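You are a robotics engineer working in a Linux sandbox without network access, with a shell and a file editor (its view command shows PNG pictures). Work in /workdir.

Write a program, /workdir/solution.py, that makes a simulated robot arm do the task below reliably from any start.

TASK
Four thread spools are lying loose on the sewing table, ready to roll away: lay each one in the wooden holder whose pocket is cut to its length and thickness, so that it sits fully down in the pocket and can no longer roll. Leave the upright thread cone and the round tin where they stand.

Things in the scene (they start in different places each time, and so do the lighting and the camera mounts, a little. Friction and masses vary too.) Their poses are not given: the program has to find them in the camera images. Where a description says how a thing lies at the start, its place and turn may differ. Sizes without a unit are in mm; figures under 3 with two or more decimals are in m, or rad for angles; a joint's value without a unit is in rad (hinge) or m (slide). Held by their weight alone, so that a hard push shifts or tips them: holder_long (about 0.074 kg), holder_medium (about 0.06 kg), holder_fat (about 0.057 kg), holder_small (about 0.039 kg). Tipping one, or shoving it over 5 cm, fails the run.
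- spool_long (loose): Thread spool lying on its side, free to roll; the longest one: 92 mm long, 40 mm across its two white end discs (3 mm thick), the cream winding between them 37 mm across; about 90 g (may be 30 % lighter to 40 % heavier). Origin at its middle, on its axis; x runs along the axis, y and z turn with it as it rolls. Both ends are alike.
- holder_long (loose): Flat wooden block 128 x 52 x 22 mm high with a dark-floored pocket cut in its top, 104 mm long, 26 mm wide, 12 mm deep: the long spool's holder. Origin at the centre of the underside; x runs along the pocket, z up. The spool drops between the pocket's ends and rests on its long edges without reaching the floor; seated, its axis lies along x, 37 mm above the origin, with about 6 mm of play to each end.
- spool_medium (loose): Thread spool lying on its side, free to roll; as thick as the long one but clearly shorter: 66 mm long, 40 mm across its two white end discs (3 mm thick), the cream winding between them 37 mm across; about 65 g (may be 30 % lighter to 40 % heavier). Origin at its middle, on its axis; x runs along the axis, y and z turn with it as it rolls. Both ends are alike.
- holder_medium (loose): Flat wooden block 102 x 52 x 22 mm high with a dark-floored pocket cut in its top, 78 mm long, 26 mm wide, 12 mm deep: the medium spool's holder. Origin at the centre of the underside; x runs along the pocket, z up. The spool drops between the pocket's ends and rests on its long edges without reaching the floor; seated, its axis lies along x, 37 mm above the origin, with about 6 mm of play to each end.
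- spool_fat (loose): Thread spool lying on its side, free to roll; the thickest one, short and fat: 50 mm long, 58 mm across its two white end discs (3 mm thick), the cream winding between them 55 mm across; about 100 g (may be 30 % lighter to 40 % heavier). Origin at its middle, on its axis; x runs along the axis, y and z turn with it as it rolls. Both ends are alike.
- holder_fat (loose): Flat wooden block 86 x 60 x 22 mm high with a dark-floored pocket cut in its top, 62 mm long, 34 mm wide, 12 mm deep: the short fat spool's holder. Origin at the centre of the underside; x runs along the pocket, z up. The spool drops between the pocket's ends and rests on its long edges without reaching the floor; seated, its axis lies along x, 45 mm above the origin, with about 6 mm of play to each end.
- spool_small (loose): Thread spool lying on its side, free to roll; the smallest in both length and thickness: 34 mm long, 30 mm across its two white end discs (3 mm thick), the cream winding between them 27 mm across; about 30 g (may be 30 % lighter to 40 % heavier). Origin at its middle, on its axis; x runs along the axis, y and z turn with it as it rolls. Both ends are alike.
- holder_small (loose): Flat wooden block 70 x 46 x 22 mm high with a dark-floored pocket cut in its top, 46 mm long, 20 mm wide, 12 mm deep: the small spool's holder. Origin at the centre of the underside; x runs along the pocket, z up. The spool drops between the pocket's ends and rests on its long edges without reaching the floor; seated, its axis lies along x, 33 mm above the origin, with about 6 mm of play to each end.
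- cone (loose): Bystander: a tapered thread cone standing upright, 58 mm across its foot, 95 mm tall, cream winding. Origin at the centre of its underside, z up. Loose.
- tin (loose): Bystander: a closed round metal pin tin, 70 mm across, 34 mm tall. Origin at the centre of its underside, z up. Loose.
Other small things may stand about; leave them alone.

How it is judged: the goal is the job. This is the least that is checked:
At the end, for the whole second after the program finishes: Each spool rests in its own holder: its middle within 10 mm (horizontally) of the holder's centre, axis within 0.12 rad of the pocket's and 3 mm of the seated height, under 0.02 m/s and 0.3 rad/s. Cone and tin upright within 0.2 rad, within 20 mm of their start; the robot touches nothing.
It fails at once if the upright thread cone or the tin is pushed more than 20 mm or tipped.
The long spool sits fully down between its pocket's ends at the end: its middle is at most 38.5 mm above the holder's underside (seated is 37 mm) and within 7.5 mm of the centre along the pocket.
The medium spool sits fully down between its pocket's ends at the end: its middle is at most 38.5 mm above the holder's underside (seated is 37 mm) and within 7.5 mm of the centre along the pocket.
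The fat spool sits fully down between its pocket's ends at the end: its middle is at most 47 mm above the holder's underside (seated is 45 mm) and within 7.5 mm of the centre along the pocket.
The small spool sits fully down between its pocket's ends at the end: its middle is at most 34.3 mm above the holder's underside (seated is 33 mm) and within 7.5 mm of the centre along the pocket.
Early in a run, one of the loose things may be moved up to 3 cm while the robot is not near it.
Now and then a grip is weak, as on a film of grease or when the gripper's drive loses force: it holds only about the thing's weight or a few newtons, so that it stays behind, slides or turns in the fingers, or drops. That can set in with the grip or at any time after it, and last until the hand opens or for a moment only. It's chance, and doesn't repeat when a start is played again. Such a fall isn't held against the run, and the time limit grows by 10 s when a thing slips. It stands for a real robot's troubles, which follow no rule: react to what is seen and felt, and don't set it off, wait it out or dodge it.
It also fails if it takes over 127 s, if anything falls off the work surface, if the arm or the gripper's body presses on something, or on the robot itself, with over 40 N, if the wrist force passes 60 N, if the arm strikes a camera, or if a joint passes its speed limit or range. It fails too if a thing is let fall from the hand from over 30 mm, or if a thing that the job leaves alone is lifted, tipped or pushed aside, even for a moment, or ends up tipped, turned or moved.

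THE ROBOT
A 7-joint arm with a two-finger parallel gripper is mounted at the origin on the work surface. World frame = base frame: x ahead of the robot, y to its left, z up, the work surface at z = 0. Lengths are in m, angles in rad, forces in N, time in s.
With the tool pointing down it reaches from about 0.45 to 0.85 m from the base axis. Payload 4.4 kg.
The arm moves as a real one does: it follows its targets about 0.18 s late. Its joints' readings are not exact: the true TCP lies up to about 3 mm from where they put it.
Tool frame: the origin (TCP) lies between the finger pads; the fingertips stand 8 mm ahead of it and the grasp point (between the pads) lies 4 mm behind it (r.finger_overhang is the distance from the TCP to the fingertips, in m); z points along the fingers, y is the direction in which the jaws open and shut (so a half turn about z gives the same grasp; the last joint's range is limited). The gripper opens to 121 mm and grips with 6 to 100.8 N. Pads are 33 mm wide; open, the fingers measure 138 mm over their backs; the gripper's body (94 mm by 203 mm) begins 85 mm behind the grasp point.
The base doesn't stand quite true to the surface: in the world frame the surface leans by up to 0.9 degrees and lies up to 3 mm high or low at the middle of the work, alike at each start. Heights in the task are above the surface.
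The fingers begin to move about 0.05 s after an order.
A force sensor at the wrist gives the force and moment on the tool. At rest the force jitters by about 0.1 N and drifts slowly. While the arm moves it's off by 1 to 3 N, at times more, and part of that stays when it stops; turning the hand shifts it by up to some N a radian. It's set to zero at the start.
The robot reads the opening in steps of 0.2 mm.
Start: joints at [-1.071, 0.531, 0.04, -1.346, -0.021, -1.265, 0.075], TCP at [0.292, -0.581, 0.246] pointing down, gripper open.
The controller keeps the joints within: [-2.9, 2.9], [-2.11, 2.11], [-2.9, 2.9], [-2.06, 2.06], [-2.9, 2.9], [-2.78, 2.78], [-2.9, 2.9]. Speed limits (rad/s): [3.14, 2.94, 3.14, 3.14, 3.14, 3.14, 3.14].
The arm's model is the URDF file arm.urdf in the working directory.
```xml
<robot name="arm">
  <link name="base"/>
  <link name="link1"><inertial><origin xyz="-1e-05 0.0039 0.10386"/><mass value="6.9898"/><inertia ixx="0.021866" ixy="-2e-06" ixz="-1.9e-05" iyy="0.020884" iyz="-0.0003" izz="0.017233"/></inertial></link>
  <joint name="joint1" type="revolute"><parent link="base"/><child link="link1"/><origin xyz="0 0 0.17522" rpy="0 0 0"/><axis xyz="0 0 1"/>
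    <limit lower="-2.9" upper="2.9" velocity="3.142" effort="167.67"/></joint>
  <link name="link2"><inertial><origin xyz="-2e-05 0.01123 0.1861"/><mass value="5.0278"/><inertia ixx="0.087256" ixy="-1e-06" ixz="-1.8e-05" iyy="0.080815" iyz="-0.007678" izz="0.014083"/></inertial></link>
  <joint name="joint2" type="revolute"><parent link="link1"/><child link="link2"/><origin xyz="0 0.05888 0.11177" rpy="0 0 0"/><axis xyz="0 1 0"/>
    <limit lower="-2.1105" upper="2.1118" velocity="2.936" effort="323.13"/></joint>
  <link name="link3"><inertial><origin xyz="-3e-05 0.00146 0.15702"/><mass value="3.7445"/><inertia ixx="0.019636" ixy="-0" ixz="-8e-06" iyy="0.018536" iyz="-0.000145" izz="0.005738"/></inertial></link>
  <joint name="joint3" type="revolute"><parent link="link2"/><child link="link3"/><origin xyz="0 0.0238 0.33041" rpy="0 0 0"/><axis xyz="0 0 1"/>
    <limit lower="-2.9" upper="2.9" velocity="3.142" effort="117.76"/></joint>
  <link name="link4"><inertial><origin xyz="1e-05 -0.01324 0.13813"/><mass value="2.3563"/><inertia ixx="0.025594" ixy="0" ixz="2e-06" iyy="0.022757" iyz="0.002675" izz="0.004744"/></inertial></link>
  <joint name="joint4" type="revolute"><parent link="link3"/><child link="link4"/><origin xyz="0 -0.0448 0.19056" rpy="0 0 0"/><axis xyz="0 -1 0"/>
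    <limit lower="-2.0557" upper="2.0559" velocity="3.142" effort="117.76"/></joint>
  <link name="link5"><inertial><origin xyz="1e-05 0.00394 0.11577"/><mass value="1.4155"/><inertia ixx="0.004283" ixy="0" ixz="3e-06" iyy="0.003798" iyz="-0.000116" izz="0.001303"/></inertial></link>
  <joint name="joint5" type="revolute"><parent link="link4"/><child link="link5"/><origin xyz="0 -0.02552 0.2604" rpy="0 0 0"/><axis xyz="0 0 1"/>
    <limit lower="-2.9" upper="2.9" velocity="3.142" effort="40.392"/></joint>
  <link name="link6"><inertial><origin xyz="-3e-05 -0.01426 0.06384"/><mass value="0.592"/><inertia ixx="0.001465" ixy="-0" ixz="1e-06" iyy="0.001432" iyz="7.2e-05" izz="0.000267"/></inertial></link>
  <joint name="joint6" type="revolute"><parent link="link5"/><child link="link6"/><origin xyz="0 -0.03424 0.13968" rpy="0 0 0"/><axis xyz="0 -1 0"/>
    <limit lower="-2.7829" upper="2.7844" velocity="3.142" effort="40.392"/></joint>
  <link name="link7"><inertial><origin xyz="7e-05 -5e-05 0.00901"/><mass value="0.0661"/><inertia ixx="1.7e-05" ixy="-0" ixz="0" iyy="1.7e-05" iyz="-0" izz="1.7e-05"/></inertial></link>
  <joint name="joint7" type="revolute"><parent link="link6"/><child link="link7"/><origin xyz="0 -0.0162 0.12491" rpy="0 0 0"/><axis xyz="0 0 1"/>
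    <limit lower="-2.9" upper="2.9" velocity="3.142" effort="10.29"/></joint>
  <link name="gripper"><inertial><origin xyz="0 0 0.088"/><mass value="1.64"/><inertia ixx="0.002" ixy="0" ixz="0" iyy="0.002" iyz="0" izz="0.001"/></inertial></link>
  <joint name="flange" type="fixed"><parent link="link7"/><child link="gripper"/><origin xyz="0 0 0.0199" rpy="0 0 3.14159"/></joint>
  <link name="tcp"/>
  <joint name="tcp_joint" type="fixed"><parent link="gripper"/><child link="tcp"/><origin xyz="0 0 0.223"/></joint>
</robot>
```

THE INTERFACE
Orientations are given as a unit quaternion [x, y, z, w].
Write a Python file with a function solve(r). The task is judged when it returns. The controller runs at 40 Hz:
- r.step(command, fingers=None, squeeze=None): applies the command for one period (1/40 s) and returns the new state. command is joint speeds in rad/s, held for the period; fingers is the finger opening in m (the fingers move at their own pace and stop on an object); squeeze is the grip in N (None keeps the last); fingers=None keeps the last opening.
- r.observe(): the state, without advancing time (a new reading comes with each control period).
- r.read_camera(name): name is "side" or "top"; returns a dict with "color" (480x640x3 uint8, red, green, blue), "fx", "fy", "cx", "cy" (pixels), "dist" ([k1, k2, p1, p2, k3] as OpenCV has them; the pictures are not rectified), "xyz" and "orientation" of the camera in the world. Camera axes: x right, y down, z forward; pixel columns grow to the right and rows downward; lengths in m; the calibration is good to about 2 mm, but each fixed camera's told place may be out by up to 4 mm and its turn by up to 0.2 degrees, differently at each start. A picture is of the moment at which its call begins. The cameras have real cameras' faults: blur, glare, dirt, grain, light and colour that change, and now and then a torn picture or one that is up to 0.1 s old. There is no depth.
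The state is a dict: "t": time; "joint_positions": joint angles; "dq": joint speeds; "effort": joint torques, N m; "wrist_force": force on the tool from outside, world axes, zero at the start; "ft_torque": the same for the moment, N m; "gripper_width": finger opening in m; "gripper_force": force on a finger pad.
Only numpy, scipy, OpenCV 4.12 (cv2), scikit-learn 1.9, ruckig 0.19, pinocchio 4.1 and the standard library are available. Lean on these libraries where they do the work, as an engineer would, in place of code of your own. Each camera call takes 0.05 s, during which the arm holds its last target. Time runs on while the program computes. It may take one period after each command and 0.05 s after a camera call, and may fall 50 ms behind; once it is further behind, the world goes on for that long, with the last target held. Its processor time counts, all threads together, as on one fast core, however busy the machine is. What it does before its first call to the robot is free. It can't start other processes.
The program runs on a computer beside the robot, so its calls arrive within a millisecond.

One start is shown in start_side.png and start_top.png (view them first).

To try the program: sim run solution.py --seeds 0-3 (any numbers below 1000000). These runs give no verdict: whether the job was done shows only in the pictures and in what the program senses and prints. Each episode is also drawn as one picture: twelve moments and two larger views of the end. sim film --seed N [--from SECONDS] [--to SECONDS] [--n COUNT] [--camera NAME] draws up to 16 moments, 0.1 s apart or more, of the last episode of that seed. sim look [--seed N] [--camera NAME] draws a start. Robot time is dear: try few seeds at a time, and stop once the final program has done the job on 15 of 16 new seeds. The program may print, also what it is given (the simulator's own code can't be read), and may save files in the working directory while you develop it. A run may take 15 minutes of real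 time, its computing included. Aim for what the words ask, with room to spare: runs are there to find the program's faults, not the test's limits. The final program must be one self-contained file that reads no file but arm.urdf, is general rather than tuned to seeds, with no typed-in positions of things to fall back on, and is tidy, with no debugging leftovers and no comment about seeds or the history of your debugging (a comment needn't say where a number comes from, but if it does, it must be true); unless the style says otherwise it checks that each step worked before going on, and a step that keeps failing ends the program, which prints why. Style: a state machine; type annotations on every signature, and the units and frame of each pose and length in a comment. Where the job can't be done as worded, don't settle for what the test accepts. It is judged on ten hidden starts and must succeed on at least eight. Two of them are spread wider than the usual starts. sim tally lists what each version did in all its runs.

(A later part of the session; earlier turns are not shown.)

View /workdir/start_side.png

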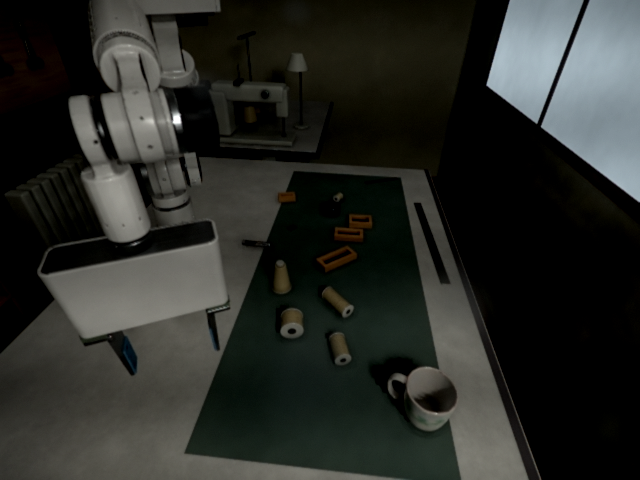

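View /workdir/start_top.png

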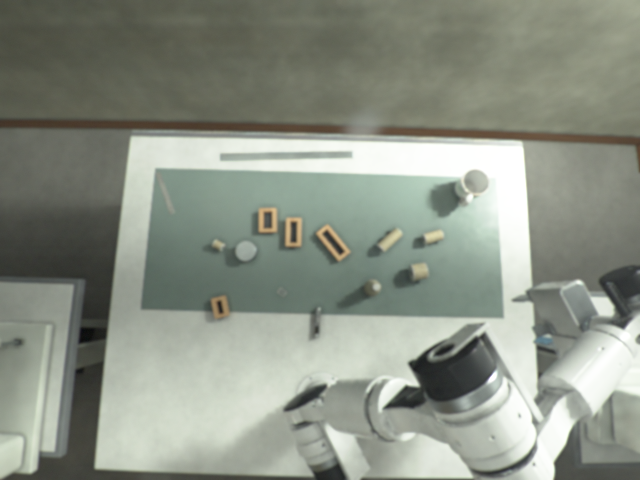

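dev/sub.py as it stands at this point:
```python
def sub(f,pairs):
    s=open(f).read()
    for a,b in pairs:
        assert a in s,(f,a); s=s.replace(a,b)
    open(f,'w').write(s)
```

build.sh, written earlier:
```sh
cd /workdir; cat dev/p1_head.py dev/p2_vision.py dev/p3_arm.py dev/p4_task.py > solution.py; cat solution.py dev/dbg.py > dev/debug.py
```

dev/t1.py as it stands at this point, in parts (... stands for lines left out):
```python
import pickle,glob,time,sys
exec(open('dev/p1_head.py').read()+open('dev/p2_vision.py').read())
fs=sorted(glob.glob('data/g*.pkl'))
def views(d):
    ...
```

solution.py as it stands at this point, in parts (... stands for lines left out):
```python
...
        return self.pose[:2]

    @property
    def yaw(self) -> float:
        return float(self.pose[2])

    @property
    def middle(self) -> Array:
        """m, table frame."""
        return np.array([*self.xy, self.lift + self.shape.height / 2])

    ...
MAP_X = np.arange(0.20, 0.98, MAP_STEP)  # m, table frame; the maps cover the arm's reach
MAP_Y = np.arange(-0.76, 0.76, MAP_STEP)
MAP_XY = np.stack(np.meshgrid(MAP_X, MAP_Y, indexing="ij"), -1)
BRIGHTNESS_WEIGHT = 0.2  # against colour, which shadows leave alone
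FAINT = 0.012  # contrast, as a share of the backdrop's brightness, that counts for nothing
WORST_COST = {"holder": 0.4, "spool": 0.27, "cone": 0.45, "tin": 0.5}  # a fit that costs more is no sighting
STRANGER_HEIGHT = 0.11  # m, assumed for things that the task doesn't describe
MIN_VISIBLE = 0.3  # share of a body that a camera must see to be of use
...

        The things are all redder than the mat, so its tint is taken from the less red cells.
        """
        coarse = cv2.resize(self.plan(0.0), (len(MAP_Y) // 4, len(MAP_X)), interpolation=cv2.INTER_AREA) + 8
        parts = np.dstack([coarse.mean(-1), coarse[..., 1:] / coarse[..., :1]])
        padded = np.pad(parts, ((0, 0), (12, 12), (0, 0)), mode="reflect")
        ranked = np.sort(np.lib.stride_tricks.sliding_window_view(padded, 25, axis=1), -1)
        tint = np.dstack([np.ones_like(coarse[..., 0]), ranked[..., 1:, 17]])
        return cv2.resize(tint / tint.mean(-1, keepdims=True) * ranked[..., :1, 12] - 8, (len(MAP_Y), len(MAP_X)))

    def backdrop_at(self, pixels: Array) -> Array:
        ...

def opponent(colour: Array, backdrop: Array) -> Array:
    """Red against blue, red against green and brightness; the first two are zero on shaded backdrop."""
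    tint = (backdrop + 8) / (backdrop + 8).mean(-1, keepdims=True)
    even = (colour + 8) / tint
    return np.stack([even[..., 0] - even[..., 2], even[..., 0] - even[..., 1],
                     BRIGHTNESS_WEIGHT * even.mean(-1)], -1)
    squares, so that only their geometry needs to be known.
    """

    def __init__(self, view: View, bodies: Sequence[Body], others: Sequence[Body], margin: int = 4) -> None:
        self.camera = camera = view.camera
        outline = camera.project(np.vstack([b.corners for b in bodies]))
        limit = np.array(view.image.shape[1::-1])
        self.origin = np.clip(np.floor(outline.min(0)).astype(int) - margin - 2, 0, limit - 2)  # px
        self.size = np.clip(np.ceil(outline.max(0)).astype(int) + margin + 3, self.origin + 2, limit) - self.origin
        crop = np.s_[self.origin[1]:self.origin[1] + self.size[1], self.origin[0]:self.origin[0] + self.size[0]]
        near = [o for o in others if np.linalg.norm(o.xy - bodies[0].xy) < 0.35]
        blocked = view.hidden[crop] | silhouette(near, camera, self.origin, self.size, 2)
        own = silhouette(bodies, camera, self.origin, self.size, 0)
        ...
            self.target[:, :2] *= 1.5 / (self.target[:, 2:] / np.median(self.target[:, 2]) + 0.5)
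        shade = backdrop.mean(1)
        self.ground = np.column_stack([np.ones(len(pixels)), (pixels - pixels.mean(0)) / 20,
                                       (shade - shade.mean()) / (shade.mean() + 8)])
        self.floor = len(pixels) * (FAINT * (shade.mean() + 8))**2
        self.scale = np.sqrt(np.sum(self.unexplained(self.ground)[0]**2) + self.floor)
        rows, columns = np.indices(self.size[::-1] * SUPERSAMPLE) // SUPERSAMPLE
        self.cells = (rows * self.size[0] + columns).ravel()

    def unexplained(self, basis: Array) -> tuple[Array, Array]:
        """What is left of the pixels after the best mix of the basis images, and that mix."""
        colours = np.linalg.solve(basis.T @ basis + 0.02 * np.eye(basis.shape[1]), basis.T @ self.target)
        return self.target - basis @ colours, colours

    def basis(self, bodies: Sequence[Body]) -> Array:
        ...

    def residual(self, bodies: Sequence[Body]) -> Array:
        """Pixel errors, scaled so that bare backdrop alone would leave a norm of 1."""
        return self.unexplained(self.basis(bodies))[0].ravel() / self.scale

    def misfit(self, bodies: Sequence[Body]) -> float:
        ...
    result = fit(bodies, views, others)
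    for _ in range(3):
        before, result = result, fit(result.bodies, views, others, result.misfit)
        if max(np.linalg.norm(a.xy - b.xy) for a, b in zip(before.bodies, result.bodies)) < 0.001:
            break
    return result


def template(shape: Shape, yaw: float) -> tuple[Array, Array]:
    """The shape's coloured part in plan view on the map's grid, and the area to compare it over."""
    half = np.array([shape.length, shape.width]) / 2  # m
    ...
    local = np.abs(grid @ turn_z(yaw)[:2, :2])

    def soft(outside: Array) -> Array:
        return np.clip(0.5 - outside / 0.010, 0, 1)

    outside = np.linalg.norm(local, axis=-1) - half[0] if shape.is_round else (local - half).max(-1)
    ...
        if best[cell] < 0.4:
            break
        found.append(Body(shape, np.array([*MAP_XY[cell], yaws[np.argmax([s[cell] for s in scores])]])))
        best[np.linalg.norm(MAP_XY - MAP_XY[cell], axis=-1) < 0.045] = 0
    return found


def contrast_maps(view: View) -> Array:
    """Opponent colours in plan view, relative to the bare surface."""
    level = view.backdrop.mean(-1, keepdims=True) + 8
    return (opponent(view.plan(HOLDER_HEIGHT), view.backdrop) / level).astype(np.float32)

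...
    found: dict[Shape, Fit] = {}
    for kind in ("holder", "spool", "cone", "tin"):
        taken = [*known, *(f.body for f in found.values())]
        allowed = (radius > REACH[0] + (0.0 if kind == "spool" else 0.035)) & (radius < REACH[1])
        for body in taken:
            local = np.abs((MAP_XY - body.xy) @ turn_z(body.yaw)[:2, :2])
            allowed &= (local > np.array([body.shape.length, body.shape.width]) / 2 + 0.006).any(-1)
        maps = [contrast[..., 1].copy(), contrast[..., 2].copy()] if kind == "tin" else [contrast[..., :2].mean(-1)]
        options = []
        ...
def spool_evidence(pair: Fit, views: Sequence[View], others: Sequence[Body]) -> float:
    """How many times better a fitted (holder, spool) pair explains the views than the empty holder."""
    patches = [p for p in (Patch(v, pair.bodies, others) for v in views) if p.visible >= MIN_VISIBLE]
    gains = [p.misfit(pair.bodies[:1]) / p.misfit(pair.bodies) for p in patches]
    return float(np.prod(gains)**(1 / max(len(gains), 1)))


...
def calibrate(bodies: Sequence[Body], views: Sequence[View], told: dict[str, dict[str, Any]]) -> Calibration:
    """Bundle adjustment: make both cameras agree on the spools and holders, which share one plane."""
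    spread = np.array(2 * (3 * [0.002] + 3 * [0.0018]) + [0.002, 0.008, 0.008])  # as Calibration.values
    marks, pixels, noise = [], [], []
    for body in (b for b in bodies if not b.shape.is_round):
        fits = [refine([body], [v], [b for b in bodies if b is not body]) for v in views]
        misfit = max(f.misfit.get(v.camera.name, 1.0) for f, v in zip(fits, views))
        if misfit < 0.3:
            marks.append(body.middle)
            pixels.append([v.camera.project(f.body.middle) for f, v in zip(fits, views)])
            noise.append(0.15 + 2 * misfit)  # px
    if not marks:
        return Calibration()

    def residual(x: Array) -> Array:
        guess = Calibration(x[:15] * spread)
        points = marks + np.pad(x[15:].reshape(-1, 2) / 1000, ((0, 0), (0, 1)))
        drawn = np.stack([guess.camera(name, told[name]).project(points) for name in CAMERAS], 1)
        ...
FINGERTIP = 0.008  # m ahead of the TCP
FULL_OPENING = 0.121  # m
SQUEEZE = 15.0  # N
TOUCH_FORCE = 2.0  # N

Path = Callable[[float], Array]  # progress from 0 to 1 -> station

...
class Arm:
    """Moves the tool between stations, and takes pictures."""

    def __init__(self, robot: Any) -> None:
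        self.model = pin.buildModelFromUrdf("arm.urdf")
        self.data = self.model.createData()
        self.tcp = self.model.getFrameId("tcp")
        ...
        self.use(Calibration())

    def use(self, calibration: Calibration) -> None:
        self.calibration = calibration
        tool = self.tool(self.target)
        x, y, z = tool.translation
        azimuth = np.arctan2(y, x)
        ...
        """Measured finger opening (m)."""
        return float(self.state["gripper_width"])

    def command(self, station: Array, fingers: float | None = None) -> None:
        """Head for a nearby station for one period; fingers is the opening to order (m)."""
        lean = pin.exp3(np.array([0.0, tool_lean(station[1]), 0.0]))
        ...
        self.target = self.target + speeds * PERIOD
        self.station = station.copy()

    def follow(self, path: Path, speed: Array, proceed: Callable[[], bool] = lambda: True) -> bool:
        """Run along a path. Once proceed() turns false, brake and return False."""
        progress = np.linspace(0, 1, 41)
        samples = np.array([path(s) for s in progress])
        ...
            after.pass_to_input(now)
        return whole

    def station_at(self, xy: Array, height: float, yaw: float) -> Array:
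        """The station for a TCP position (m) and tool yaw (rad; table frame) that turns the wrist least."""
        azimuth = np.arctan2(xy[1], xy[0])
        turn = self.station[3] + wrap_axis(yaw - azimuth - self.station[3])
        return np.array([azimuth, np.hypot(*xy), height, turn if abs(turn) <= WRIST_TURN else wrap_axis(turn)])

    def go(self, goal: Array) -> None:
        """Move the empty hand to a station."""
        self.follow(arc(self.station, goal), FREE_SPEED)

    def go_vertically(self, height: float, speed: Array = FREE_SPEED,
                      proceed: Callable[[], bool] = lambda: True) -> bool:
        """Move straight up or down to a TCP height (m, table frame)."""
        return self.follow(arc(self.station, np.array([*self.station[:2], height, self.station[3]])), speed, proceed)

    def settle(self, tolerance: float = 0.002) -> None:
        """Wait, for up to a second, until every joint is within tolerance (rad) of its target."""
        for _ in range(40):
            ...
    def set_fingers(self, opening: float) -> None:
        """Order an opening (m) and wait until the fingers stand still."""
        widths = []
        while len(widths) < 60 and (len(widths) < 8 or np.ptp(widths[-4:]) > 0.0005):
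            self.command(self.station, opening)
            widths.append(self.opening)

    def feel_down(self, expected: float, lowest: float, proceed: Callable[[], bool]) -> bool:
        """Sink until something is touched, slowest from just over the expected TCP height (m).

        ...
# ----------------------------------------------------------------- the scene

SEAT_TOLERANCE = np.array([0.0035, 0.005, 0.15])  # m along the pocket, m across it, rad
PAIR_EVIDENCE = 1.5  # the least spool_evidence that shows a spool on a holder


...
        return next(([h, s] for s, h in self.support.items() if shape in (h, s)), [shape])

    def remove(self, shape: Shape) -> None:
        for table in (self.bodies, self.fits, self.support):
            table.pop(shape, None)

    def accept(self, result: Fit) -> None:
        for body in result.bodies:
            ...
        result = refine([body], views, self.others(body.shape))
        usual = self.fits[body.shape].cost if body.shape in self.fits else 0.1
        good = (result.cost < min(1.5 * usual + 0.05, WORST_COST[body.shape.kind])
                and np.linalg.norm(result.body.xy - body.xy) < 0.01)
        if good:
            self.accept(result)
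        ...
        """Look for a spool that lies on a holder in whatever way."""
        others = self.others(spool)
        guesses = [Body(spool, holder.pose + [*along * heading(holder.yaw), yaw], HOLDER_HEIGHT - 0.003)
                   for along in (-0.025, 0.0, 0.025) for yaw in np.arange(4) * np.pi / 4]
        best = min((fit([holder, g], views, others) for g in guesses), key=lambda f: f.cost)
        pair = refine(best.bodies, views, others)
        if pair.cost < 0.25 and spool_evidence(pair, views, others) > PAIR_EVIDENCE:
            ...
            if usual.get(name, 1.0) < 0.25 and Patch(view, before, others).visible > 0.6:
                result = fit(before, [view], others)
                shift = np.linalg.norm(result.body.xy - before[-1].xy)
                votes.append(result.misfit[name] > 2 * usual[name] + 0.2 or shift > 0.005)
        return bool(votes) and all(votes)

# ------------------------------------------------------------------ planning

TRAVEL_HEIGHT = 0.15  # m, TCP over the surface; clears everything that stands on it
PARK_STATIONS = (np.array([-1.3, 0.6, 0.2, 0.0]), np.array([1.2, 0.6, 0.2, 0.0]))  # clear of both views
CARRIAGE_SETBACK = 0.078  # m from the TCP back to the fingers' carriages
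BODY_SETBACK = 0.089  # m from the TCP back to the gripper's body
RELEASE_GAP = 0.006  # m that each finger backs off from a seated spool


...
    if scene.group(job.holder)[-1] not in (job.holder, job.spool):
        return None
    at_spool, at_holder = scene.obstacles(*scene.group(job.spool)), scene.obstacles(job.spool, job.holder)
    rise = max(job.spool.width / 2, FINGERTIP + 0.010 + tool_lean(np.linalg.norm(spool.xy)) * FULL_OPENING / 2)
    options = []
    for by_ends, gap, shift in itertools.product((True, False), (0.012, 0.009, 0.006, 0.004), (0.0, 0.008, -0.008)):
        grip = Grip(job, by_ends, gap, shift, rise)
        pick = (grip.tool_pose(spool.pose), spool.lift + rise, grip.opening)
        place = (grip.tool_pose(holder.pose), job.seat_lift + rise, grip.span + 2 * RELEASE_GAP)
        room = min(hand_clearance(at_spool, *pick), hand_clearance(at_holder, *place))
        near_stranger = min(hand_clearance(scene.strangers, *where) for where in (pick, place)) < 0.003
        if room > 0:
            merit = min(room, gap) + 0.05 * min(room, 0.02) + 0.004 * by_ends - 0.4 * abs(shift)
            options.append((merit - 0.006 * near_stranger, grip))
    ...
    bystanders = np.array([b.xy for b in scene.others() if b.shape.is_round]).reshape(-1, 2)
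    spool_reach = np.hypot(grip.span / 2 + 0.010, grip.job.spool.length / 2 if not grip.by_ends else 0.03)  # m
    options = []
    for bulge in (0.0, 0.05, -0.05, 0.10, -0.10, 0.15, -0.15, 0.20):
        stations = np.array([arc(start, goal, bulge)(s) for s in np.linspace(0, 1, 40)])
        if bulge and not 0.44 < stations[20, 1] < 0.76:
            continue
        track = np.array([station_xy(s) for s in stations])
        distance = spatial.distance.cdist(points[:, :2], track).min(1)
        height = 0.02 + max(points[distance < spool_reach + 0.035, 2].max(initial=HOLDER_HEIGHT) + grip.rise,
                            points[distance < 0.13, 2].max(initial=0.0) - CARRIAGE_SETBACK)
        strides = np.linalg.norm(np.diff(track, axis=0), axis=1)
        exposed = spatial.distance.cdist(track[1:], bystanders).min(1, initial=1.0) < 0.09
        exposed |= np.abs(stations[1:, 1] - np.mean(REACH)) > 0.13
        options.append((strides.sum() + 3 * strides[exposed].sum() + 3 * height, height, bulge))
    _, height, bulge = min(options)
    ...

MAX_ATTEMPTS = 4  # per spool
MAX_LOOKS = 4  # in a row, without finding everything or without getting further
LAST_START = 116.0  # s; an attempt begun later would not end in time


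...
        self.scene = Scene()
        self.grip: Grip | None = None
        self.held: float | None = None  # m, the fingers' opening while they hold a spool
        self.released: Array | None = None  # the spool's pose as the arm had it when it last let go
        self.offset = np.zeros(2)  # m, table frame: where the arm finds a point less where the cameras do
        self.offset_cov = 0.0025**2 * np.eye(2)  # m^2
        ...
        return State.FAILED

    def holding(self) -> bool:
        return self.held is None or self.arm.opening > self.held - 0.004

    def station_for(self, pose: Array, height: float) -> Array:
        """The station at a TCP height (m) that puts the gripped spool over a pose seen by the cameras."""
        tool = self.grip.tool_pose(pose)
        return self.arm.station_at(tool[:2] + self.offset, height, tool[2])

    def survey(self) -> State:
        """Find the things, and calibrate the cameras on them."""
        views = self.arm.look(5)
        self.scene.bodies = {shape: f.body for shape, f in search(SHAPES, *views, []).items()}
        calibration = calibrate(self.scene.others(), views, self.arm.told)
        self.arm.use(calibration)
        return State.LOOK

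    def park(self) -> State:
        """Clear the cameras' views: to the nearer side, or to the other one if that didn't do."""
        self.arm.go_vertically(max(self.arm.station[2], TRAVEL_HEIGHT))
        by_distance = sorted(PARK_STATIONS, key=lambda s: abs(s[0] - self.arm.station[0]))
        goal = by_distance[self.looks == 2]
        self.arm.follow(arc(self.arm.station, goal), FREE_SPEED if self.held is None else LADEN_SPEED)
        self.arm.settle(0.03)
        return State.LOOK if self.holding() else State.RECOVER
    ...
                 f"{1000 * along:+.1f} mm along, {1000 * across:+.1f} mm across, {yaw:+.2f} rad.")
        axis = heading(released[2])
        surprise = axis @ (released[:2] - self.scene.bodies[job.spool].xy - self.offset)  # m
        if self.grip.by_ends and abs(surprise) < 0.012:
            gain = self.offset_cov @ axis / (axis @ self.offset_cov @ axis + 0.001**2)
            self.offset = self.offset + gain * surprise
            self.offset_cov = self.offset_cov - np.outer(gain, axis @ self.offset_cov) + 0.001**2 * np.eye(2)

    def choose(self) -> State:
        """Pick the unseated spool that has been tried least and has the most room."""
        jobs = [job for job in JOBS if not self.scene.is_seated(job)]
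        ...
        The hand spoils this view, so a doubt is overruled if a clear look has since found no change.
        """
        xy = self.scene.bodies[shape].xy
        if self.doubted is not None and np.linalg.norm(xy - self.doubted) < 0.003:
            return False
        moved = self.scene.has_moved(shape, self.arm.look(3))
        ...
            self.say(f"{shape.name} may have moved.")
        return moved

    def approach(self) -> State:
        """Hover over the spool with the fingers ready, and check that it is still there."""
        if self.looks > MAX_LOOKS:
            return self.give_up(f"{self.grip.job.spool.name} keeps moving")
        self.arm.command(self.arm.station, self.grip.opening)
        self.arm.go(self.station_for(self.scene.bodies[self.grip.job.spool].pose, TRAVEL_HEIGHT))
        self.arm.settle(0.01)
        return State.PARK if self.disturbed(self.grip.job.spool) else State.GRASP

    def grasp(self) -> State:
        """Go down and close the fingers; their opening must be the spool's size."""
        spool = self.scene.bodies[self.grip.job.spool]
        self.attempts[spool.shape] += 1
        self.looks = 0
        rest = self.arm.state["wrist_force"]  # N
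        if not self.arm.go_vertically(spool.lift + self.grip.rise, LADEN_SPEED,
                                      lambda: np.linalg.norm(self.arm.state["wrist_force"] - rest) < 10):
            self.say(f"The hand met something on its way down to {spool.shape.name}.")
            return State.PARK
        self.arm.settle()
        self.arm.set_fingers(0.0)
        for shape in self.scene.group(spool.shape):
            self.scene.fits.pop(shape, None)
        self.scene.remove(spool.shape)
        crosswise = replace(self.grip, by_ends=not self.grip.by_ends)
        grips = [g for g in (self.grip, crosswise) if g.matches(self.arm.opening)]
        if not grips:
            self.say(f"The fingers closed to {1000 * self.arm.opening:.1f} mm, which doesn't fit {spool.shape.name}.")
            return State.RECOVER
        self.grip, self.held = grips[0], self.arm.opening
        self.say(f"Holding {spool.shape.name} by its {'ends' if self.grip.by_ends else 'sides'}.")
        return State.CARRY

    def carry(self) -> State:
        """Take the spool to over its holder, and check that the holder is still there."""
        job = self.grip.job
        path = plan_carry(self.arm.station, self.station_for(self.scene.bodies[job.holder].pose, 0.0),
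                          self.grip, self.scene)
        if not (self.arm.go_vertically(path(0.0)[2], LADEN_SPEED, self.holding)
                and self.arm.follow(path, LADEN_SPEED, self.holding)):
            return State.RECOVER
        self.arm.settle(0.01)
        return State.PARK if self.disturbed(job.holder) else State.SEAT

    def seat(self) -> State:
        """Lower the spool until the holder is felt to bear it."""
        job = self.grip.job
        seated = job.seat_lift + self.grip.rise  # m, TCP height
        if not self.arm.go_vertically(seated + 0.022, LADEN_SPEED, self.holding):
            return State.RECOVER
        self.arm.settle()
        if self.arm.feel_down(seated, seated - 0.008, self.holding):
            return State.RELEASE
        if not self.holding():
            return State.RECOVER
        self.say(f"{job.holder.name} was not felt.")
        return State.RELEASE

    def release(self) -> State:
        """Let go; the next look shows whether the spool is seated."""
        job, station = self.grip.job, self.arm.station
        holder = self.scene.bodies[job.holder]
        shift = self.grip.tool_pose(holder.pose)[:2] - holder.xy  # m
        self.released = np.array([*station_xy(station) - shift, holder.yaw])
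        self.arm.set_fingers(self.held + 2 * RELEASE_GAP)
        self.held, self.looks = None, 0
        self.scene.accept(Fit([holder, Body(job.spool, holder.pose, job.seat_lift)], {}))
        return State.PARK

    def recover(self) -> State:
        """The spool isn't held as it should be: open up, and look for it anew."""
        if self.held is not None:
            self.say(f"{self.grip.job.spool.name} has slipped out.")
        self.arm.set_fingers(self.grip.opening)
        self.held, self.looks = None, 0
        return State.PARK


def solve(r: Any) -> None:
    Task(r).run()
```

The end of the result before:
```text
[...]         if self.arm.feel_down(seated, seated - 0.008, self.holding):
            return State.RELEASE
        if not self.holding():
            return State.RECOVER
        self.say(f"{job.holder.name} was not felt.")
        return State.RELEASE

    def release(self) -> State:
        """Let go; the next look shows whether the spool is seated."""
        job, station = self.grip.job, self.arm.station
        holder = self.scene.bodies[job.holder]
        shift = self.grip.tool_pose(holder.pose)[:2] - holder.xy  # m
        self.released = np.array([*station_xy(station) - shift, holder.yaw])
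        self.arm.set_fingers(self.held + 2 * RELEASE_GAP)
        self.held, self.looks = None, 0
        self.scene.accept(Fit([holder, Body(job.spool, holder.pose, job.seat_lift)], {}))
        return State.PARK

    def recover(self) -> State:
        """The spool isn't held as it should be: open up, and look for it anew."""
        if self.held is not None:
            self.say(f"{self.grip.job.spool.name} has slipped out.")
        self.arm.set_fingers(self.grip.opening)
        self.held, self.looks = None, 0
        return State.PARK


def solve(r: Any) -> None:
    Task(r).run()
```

```bash
cd /workdir; python - <<'E'
import sys;sys.path.insert(0,'dev')
from sub import sub
sub('dev/p2_vision.py',[
('"spool": 0.27','"spool": 0.35'),
('''tuple[Array, Array]:
        """What is left of the pixels after the best mix of the basis images, and that mix."""''','''Array:
        """What is left of the pixels after the best mix of the basis images."""'''),
("basis @ colours, colours","basis @ colours"),("self.unexplained(self.ground)[0]","self.unexplained(self.ground)"),("self.unexplained(self.basis(bodies))[0]","self.unexplained(self.basis(bodies))"),
('''    gains = [p.misfit(pair.bodies[:1]) / p.misfit(pair.bodies) for p in patches]
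    return float(np.prod(gains)**(1 / max(len(gains), 1)))''','''    empty, full = (np.array([p.misfit(bodies) for p in patches]) for bodies in (pair.bodies[:1], pair.bodies))
    weights = np.maximum(1 - full, 0.0)  # a camera that makes out nothing has no say
    return float(np.exp(weights @ np.log(empty / full) / (weights.sum() + 1e-6)))'''),
(", margin: int = 4) -> None:\n        self.camera",") -> None:\n        margin = 4  # px of backdrop around the bodies\n        self.camera"),
("bodies[0].xy) < 0.35]","bodies[0].xy) < 0.35]  # m"),
("result.bodies)) < 0.001:","result.bodies)) < 0.001:  # m"),
("outside / 0.010, 0, 1)","outside / 0.010, 0, 1)  # m of blur"),
("axis=-1) < 0.045] = 0","axis=-1) < 0.045] = 0  # m"),
("""        allowed = (radius > REACH[0] + (0.0 if kind == "spool" else 0.035)) & (radius < REACH[1])
""","""        nearest = REACH[0] + (0.0 if kind == "spool" else 0.035)  # m; only a spool rolls to the very edge
        allowed = (radius > nearest) & (radius < REACH[1])
"""),
("/ 2 + 0.006).any(-1)","/ 2 + 0.006).any(-1)  # m"),
("BRIGHTNESS_WEIGHT = 0.2","DARK = 8.0  # grey levels added before any ratio is taken, so that black does no harm\nBRIGHTNESS_WEIGHT = 0.2"),
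("INTER_AREA) + 8","INTER_AREA) + DARK"),("[..., :1, 12] - 8,","[..., :1, 12] - DARK,"),
("tint = (backdrop + 8) / (backdrop + 8)","tint = (backdrop + DARK) / (backdrop + DARK)"),("(colour + 8)","(colour + DARK)"),
("shade.mean() + 8","shade.mean() + DARK"),("keepdims=True) + 8","keepdims=True) + DARK"),
("guess = Calibration(x[:15] * spread)","guess = Calibration(x[:15] * spread)  # the rest of x shifts the marks, in mm"),
("    marks, pixels, noise = [], [], []\n","    marks, pixels, noise = [], [], []  # m in the table frame, px, px\n"),("2 * misfit)  # px","2 * misfit)"),
("""        return cv2.resize(tint / tint.mean(-1, keepdims=True) * ranked[..., :1, 12] - DARK, (len(MAP_Y), len(MAP_X)))""",
"""        colour = tint / tint.mean(-1, keepdims=True) * ranked[..., :1, 12] - DARK
        return cv2.resize(colour, (len(MAP_Y), len(MAP_X)))"""),
])
s=open('dev/p3_arm.py').read()
a=s.index("    def station_at(");b=s.index("    def go(")
s=s[:a]+'''    def nearest_yaw(self, xy: Array, yaw: float) -> float:
        """Of the tool yaws (rad) half turns from yaw, the one that turns the wrist least at xy (m; table frame)."""
        azimuth = np.arctan2(xy[1], xy[0])
        turn = self.station[3] + wrap_axis(yaw - azimuth - self.station[3])
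        return azimuth + (turn if abs(turn) <= WRIST_TURN else wrap_axis(turn))

'''+s[b:]
a=s.index("    def feel_down(");b=s.index("    def look(")
s=s[:a]+'''    def feel_down(self, lowest: float, speed_at: Callable[[float], float], force: float,
                  proceed: Callable[[], bool] = lambda: True) -> bool:
        """Sink to a TCP height (m, table frame) at speed_at(height) (m/s), for as long as proceed() is true.

        Stops and returns True as soon as something pushes back with the given force (N).
        """
        readings = []
        for _ in range(5):
            self.command(self.station)
            readings.append(self.state["wrist_force"][2])
        rest = np.median(readings)  # N
        speed = 0.0  # m/s
        while self.height > lowest + 0.002 and proceed():  # m; the arm lags its target
            if self.state["wrist_force"][2] - rest > force:
                self.command(self.over(self.height))
                return True
            speed = min(speed + 0.2 * PERIOD, speed_at(self.station[2]))
            self.command(self.over(max(self.station[2] - speed * PERIOD, lowest)))
            if self.station[2] == lowest and np.abs(self.state["dq"]).max() < 0.01:  # rad/s
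                break
        return False

'''+s[b:]
open('dev/p3_arm.py','w').write(s)
sub('dev/p3_arm.py',[("TOUCH_FORCE = 2.0  # N\n",""),
("def arc(",'''def station_at(xy: Array, height: float, yaw: float) -> Array:
    """The station for a TCP position and height (m) and a tool yaw (rad), all in the table frame."""
    azimuth = np.arctan2(xy[1], xy[0])
    return np.array([azimuth, np.hypot(*xy), height, yaw - azimuth])


def arc('''),
('''    def go(self, goal: Array) -> None:
        """Move the empty hand to a station."""
        self.follow(arc(self.station, goal), FREE_SPEED)
''','''    def over(self, height: float) -> Array:
        """The present station, but at another TCP height (m, table frame)."""
        return np.array([*self.station[:2], height, self.station[3]])

    def go(self, goal: Array, speed: Array = FREE_SPEED, proceed: Callable[[], bool] = lambda: True) -> bool:
        """Move to a station; False if proceed() cut the move short."""
        return self.follow(arc(self.station, goal), speed, proceed)
'''),
('''    def go_vertically(self, height: float, speed: Array = FREE_SPEED,
                      proceed: Callable[[], bool] = lambda: True) -> bool:
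        """Move straight up or down to a TCP height (m, table frame)."""
        return self.follow(arc(self.station, np.array([*self.station[:2], height, self.station[3]])), speed, proceed)

''',''),
("speed: Array, proceed: Callable[[], bool] = lambda: True) -> bool:\n        \"\"\"Run","speed: Array, proceed: Callable[[], bool]) -> bool:\n        \"\"\"Run"),
('''        self.calibration = calibration
''','''        """Adopt a calibration, and with it its table frame."""
        self.calibration = calibration
'''),
('''    def command(self''','''    @property
    def yaw(self) -> float:
        """Commanded yaw of tool x (rad, table frame)."""
        return float(self.station[0] + self.station[3])

    def command(self'''),
("> 0.0005):","> 0.0005):  # m"),
('''            if self.station[2] == lowest and np.abs(self.state["dq"]).max() < 0.01:  # rad/s
                break
''',''),
("while self.height > lowest + 0.002 and proceed():  # m; the arm lags its target","while self.station[2] > lowest and proceed():"),
])
s=open('dev/p4_task.py').read()
a=s.index("    def station_for(");b=s.index("    def park(")
s=s[:a]+'''    def survey(self) -> State:
        """Find the things, and calibrate the cameras on them."""
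        self.looks += 1
        views = self.arm.look(5)
        self.scene.bodies = {shape: f.body for shape, f in search(SHAPES, *views, []).items()}
        if len(self.scene.bodies) <= len(SHAPES) / 2:
            return State.SURVEY if self.looks < MAX_LOOKS else self.give_up("the cameras show too few of the things")
        self.arm.use(calibrate(self.scene.others(), views, self.arm.told))
        self.looks = 0
        return State.LOOK

'''+s[b:]
a=s.index("    def approach(");b=s.index("def solve(")
s=s[:a]+'''    def approach(self) -> State:
        """Hover over the spool with the fingers ready, and check that it is still there."""
        arm, spool = self.arm, self.scene.bodies[self.grip.job.spool]
        if self.looks > MAX_LOOKS:
            return self.give_up(f"{spool.shape.name} keeps moving")
        tool = self.grip.tool_pose(spool.pose)
        yaw = arm.nearest_yaw(tool[:2], tool[2])
        self.grip = replace(self.grip, shift=(tool[:2] - spool.xy) @ heading(yaw))
        arm.command(arm.station, self.grip.opening)
        arm.go(station_at(tool[:2] + self.offset, TRAVEL_HEIGHT, yaw))
        arm.settle(0.01)
        return State.PARK if self.disturbed(spool.shape) else State.GRASP

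    def grasp(self) -> State:
        """Go down, feeling for anything in the way, and close the fingers; their opening must fit the spool."""
        arm, spool = self.arm, self.scene.bodies[self.grip.job.spool]
        self.attempts[spool.shape] += 1
        self.looks = 0
        arm.go(arm.over(spool.lift + max(spool.shape.height, TIN.height) + FINGERTIP + 0.003))  # m
        arm.settle(0.01)
        if arm.feel_down(spool.lift + self.grip.rise, lambda height: GRASP_SPEED, OBSTACLE_FORCE):
            self.say(f"The hand met something on its way down to {spool.shape.name}.")
            return State.PARK
        arm.settle()
        arm.set_fingers(0.0)
        self.scene.remove(spool.shape)
        crosswise = replace(self.grip, by_ends=not self.grip.by_ends)
        grips = [g for g in (self.grip, crosswise) if g.matches(arm.opening)]
        if not grips:
            self.say(f"The fingers closed to {1000 * arm.opening:.1f} mm, which doesn't fit {spool.shape.name}.")
            return State.RECOVER
        self.grip, self.held = grips[0], arm.opening
        self.say(f"Holding {spool.shape.name} by its {'ends' if self.grip.by_ends else 'sides'}.")
        return State.CARRY

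    def carry(self) -> State:
        """Take the spool to over its holder, and check that the holder is still there."""
        arm, holder = self.arm, self.scene.bodies[self.grip.job.holder]
        yaw = arm.nearest_yaw(holder.xy, self.grip.tool_pose(holder.pose)[2])
        goal = station_at(holder.xy + self.grip.shift * heading(yaw) + self.offset, 0.0, yaw)
        path = plan_carry(arm.station, goal, self.grip, self.scene)
        if not (arm.go(path(0.0), LADEN_SPEED, self.holding) and arm.follow(path, LADEN_SPEED, self.holding)):
            return State.RECOVER
        arm.settle(0.01)
        return State.PARK if self.looks < MAX_LOOKS and self.disturbed(holder.shape) else State.SEAT

    def seat(self) -> State:
        """Lower the spool until the holder is felt to bear it."""
        arm, job = self.arm, self.grip.job
        seated = job.seat_lift + self.grip.rise  # m, TCP height in the table frame

        def speed_at(height: float) -> float:
            return float(np.clip(3 * (height - seated - 0.003), 0.009, 0.05))  # m/s, from m

        if not arm.go(arm.over(seated + 0.022), LADEN_SPEED, self.holding):  # m
            return State.RECOVER
        arm.settle()
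        felt = arm.feel_down(seated - 0.008, speed_at, TOUCH_FORCE, self.holding)  # m
        if not self.holding():
            return State.RECOVER
        if not felt:
            self.say(f"{job.holder.name} was not felt; the grip may be weak.")
        return State.RELEASE

    def release(self) -> State:
        """Let go; the next look shows whether the spool is seated."""
        arm, job = self.arm, self.grip.job
        holder = self.scene.bodies[job.holder]
        self.released = np.array([*station_xy(arm.station) - self.grip.shift * heading(arm.yaw), holder.yaw])
        arm.set_fingers(self.held + 2 * RELEASE_GAP)
        self.held, self.looks = None, 0
        self.scene.accept(Fit([holder, Body(job.spool, holder.pose, job.seat_lift)], {}))
        return State.PARK

    def recover(self) -> State:
        """The spool isn't held as it should be: unless it has merely turned, open up and look for it anew."""
        if self.held is not None:
            self.arm.set_fingers(0.0)
            if self.arm.opening > self.grip.job.spool.width / 2:
                self.say(f"{self.grip.job.spool.name} has turned in the fingers.")
                self.held = self.arm.opening
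                return State.CARRY
            self.say(f"{self.grip.job.spool.name} has slipped out.")
        self.arm.set_fingers(min(self.arm.opening + 2 * RELEASE_GAP, self.grip.opening))
        self.held, self.looks = None, 0
        return State.PARK


'''+s[b:]
open('dev/p4_task.py','w').write(s)
sub('dev/p4_task.py',[
("LAST_START = 116.0  # s; an attempt begun later would not end in time","LAST_START = 111.0  # s; an attempt begun later would not end in time\nGRASP_SPEED = 0.028  # m/s, while the fingertips pass the spool\nOBSTACLE_FORCE = 4.0  # N\nTOUCH_FORCE = 2.0  # N"),
("self.arm.go_vertically(max(self.arm.station[2], TRAVEL_HEIGHT))","self.arm.go(self.arm.over(max(self.arm.station[2], TRAVEL_HEIGHT)))"),
('''        goal = by_distance[self.looks == 2]
        self.arm.follow(arc(self.arm.station, goal), FREE''','''        self.arm.go(by_distance[1 if self.looks == 2 else 0], FREE'''),
('''        place = (grip.tool_pose(holder.pose), job.seat_lift + rise, grip.span + 2 * RELEASE_GAP)
        room = min(hand_clearance(at_spool, *pick), hand_clearance(at_holder, *place))
        near_stranger = min(hand_clearance(scene.strangers, *where) for where in (pick, place)) < 0.003
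''','''        places = [(grip.tool_pose(pose), job.seat_lift + rise, grip.span + 2 * RELEASE_GAP)
                  for pose in (holder.pose, holder.pose + 2 * QUARTER_TURN)]
        room = min(hand_clearance(at_spool, *pick), *(hand_clearance(at_holder, *where) for where in places))  # m
        near_stranger = min(hand_clearance(scene.strangers, *where) for where in (pick, places[0])) < 0.003  # m
'''),
("    for by_ends, gap, shift in itertools.product((True, False), (0.012, 0.009, 0.006, 0.004), (0.0, 0.008, -0.008)):","    for by_ends, gap, shift in itertools.product((True, False), GRIP_GAPS, GRIP_SHIFTS):"),
("RELEASE_GAP = 0.006","GRIP_GAPS = (0.012, 0.009, 0.006, 0.004)  # m, the choices for Grip.gap\nGRIP_SHIFTS = (0.0, 0.008, -0.008)  # m, the choices for Grip.shift\nLOWEST_FINGERTIP = 0.010  # m over what the spool lies on\nRELEASE_GAP = 0.006"),
("    rise = max(job.spool.width / 2, FINGERTIP + 0.010 + tool_lean(np.linalg.norm(spool.xy)) * FULL_OPENING / 2)","    dip = tool_lean(np.linalg.norm(spool.xy)) * FULL_OPENING / 2  # m by which a leaning hand lowers a finger\n    rise = max(job.spool.width / 2, FINGERTIP + LOWEST_FINGERTIP + dip)  # m"),
("-0.15, 0.20):","-0.15, 0.20):  # m"),("< 0.76:","< 0.76:  # m"),
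("""        distance = spatial.distance.cdist(points[:, :2], track).min(1)
        height = 0.02 + max(points[distance < spool_reach + 0.035, 2].max(initial=HOLDER_HEIGHT) + grip.rise,
                            points[distance < 0.13, 2].max(initial=0.0) - CARRIAGE_SETBACK)
        strides = np.linalg.norm(np.diff(track, axis=0), axis=1)
""","""        distance = spatial.distance.cdist(points[:, :2], track).min(1)  # m
        under_spool = points[distance < spool_reach + 0.035, 2].max(initial=HOLDER_HEIGHT)  # m, table frame
        under_hand = points[distance < 0.13, 2].max(initial=0.0)  # m, table frame
        height = max(under_spool + grip.rise, under_hand - CARRIAGE_SETBACK) + 0.02  # m, of the TCP
        strides = np.linalg.norm(np.diff(track, axis=0), axis=1)  # m
"""),
("initial=1.0) < 0.09","initial=1.0) < 0.09  # m"),("np.mean(REACH)) > 0.13","np.mean(REACH)) > 0.13  # m"),
("        return self.held is None or self.arm.opening > self.held - 0.004",'        """False once the fingers have closed past the spool that they held."""\n        return self.held is None or self.arm.opening > self.held - 0.004  # m'),
("abs(surprise) < 0.012:\n            gain = self.offset_cov @ axis / (axis @ self.offset_cov @ axis + 0.001**2)","abs(surprise) < 0.012:  # m\n            noise = 0.001**2  # m^2, of the sighting, and of the offset from place to place\n            gain = self.offset_cov @ axis / (axis @ self.offset_cov @ axis + noise)"),
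("+ 0.001**2 * np.eye(2)\n\n","+ noise * np.eye(2)\n\n"),
("self.doubted) < 0.003:","self.doubted) < 0.003:  # m"),("or shift > 0.005)","or shift > 0.005)  # m"),("body.xy) < 0.01)","body.xy) < 0.01)  # m"),
("PAIR_EVIDENCE = 1.5","PAIR_EVIDENCE = 1.45"),
("# the spool's pose as the arm","# table frame: the spool's pose as the arm"),
("np.pi / 4]\n        best","np.pi / 4]  # m, rad\n        best"),
('''        for table in (self.bodies, self.fits, self.support):
            table.pop(shape, None)
''','''        """Forget a body, and the sighting that it shared with its holder."""
        for member in self.group(shape):
            self.fits.pop(member, None)
        self.bodies.pop(shape, None)
        self.support.pop(shape, None)
'''),
("# clear of both views","# out of the cameras' way"),
])
E
sh dev/build.sh; awk 'length>120' solution.py; mv data/r* data/old; sed 's/^GRIP_SHIFTS = .*/GRIP_SHIFTS=(0.008,-0.008)/' dev/debug.py > dev/debug_shift.py; sim run dev/debug_shift.py --seeds 14-15 | grep -v costs
```

```text
seed 14: ran (61.02 s, 5.67 s of it while the program computed)
  peaks (forces smoothed over 0.04 s; joint_speed as a share of its limit): {'wrist_N': 4.28, 'joint_speed': 0.54}
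  printed:
    cal [-0.0006  0.0059 -0.0046]
       plan spool_long True 0.012 0.008 merit 0.0138 [0.5625 0.0378 0.6547]
    [  9.2 s] Holding spool_long by its ends.
       held 0.0919 F 15.0 carry h 0.135 minF 15.0 touch -0.9 mm w 0.0919
    [ 18.9 s] spool_long is seated: -2.5 mm along, +0.8 mm across, +0.01 rad.
       plan spool_medium True 0.012 0.008 merit 0.0138 [0.6962 0.0563 0.6612]
    [ 23.6 s] Holding spool_medium by its ends.
       held 0.0661 F 15.0 carry h 0.098 minF 15.0 touch +2.1 mm w 0.0661
    [ 32.2 s] spool_medium is seated: +1.9 mm along, +0.1 mm across, -0.00 rad.
       plan spool_fat True 0.012 0.008 merit 0.0138 [ 0.3946 -0.1577  1.5217]
    [ 37.4 s] Holding spool_fat by its ends.
       held 0.0504 F 14.8 carry h 0.083 minF 14.8 touch +2.2 mm w 0.0504
    [ 45.9 s] spool_fat is seated: +0.7 mm along, -0.5 mm across, -0.03 rad.
       plan spool_small True 0.012 0.008 merit 0.0138 [ 0.6221 -0.2499  0.2164]
    [ 50.4 s] Holding spool_small by its ends.
       held 0.0338 F 15.0 carry h 0.133 minF 2.4 touch +1.2 mm w 0.0338
    [ 59.6 s] spool_small is seated: +0.4 mm along, +0.9 mm across, +0.10 rad.
    [ 59.6 s] All four spools are seated.
    /workdir/data/r1213235910.pkl
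seed 15: ran (72.51 s, 5.68 s of it while the program computed)
  peaks (forces smoothed over 0.04 s; joint_speed as a share of its limit): {'wrist_N': 5.47, 'joint_speed': 0.46}
  printed:
    cal [-0.0002  0.0008 -0.0057]
       plan spool_long True 0.012 0.008 merit 0.0138 [ 0.3563 -0.2346  0.5953]
    [  9.2 s] Holding spool_long by its ends.
       held 0.0919 F 15.0 carry h 0.135 minF 15.0 touch +4.4 mm w 0.0919
    [ 18.9 s] spool_long is seated: +3.4 mm along, -0.0 mm across, -0.01 rad.
       plan spool_medium True 0.012 0.008 merit 0.0138 [0.3697 0.3085 1.5397]
    [ 23.3 s] Holding spool_medium by its ends.
       held 0.0658 F 15.0 carry h 0.135 minF 15.0 touch +0.5 mm w 0.0658
    [ 33.3 s] spool_medium is seated: -1.5 mm along, -0.8 mm across, -0.01 rad.
       plan spool_fat True 0.012 0.008 merit 0.0138 [0.5262 0.3229 2.52  ]
    [ 38.8 s] Holding spool_fat by its ends.
       held 0.0499 F 15.0 carry h 0.106 minF 14.9 touch +2.5 mm w 0.0499
    [ 47.4 s] spool_fat is seated: +0.8 mm along, +1.7 mm across, +0.01 rad.
       plan spool_small True 0.012 -0.008 merit 0.0138 [ 0.5394 -0.2059  2.0365]
    [ 51.9 s] Holding spool_small by its ends.
       held 0.0338 F 15.0 carry h 0.079 minF 15.0 touch +1.0 mm w 0.0338
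    [ 59.9 s] spool_small is seated: +2.4 mm along, +0.8 mm across, +0.01 rad.
       plan spool_long True 0.012 0.008 merit 0.0138 [0.4213 0.1611 2.8941]
    [ 64.6 s] Holding spool_long by its ends.
       held 0.0922 F 11.1 carry h 0.062 minF 11.1 touch +0.2 mm w 0.0919
    [ 71.1 s] spool_long is seated: +0.5 mm along, -0.4 mm across, +0.01 rad.
    [ 71.1 s] All four spools are seated.
    /workdir/data/r1229068467.pkl
seed 14 drawn, picture: /workdir/pics/film_37_14.png
seed 15 drawn, picture: /workdir/pics/film_37_15.png
2 run
```

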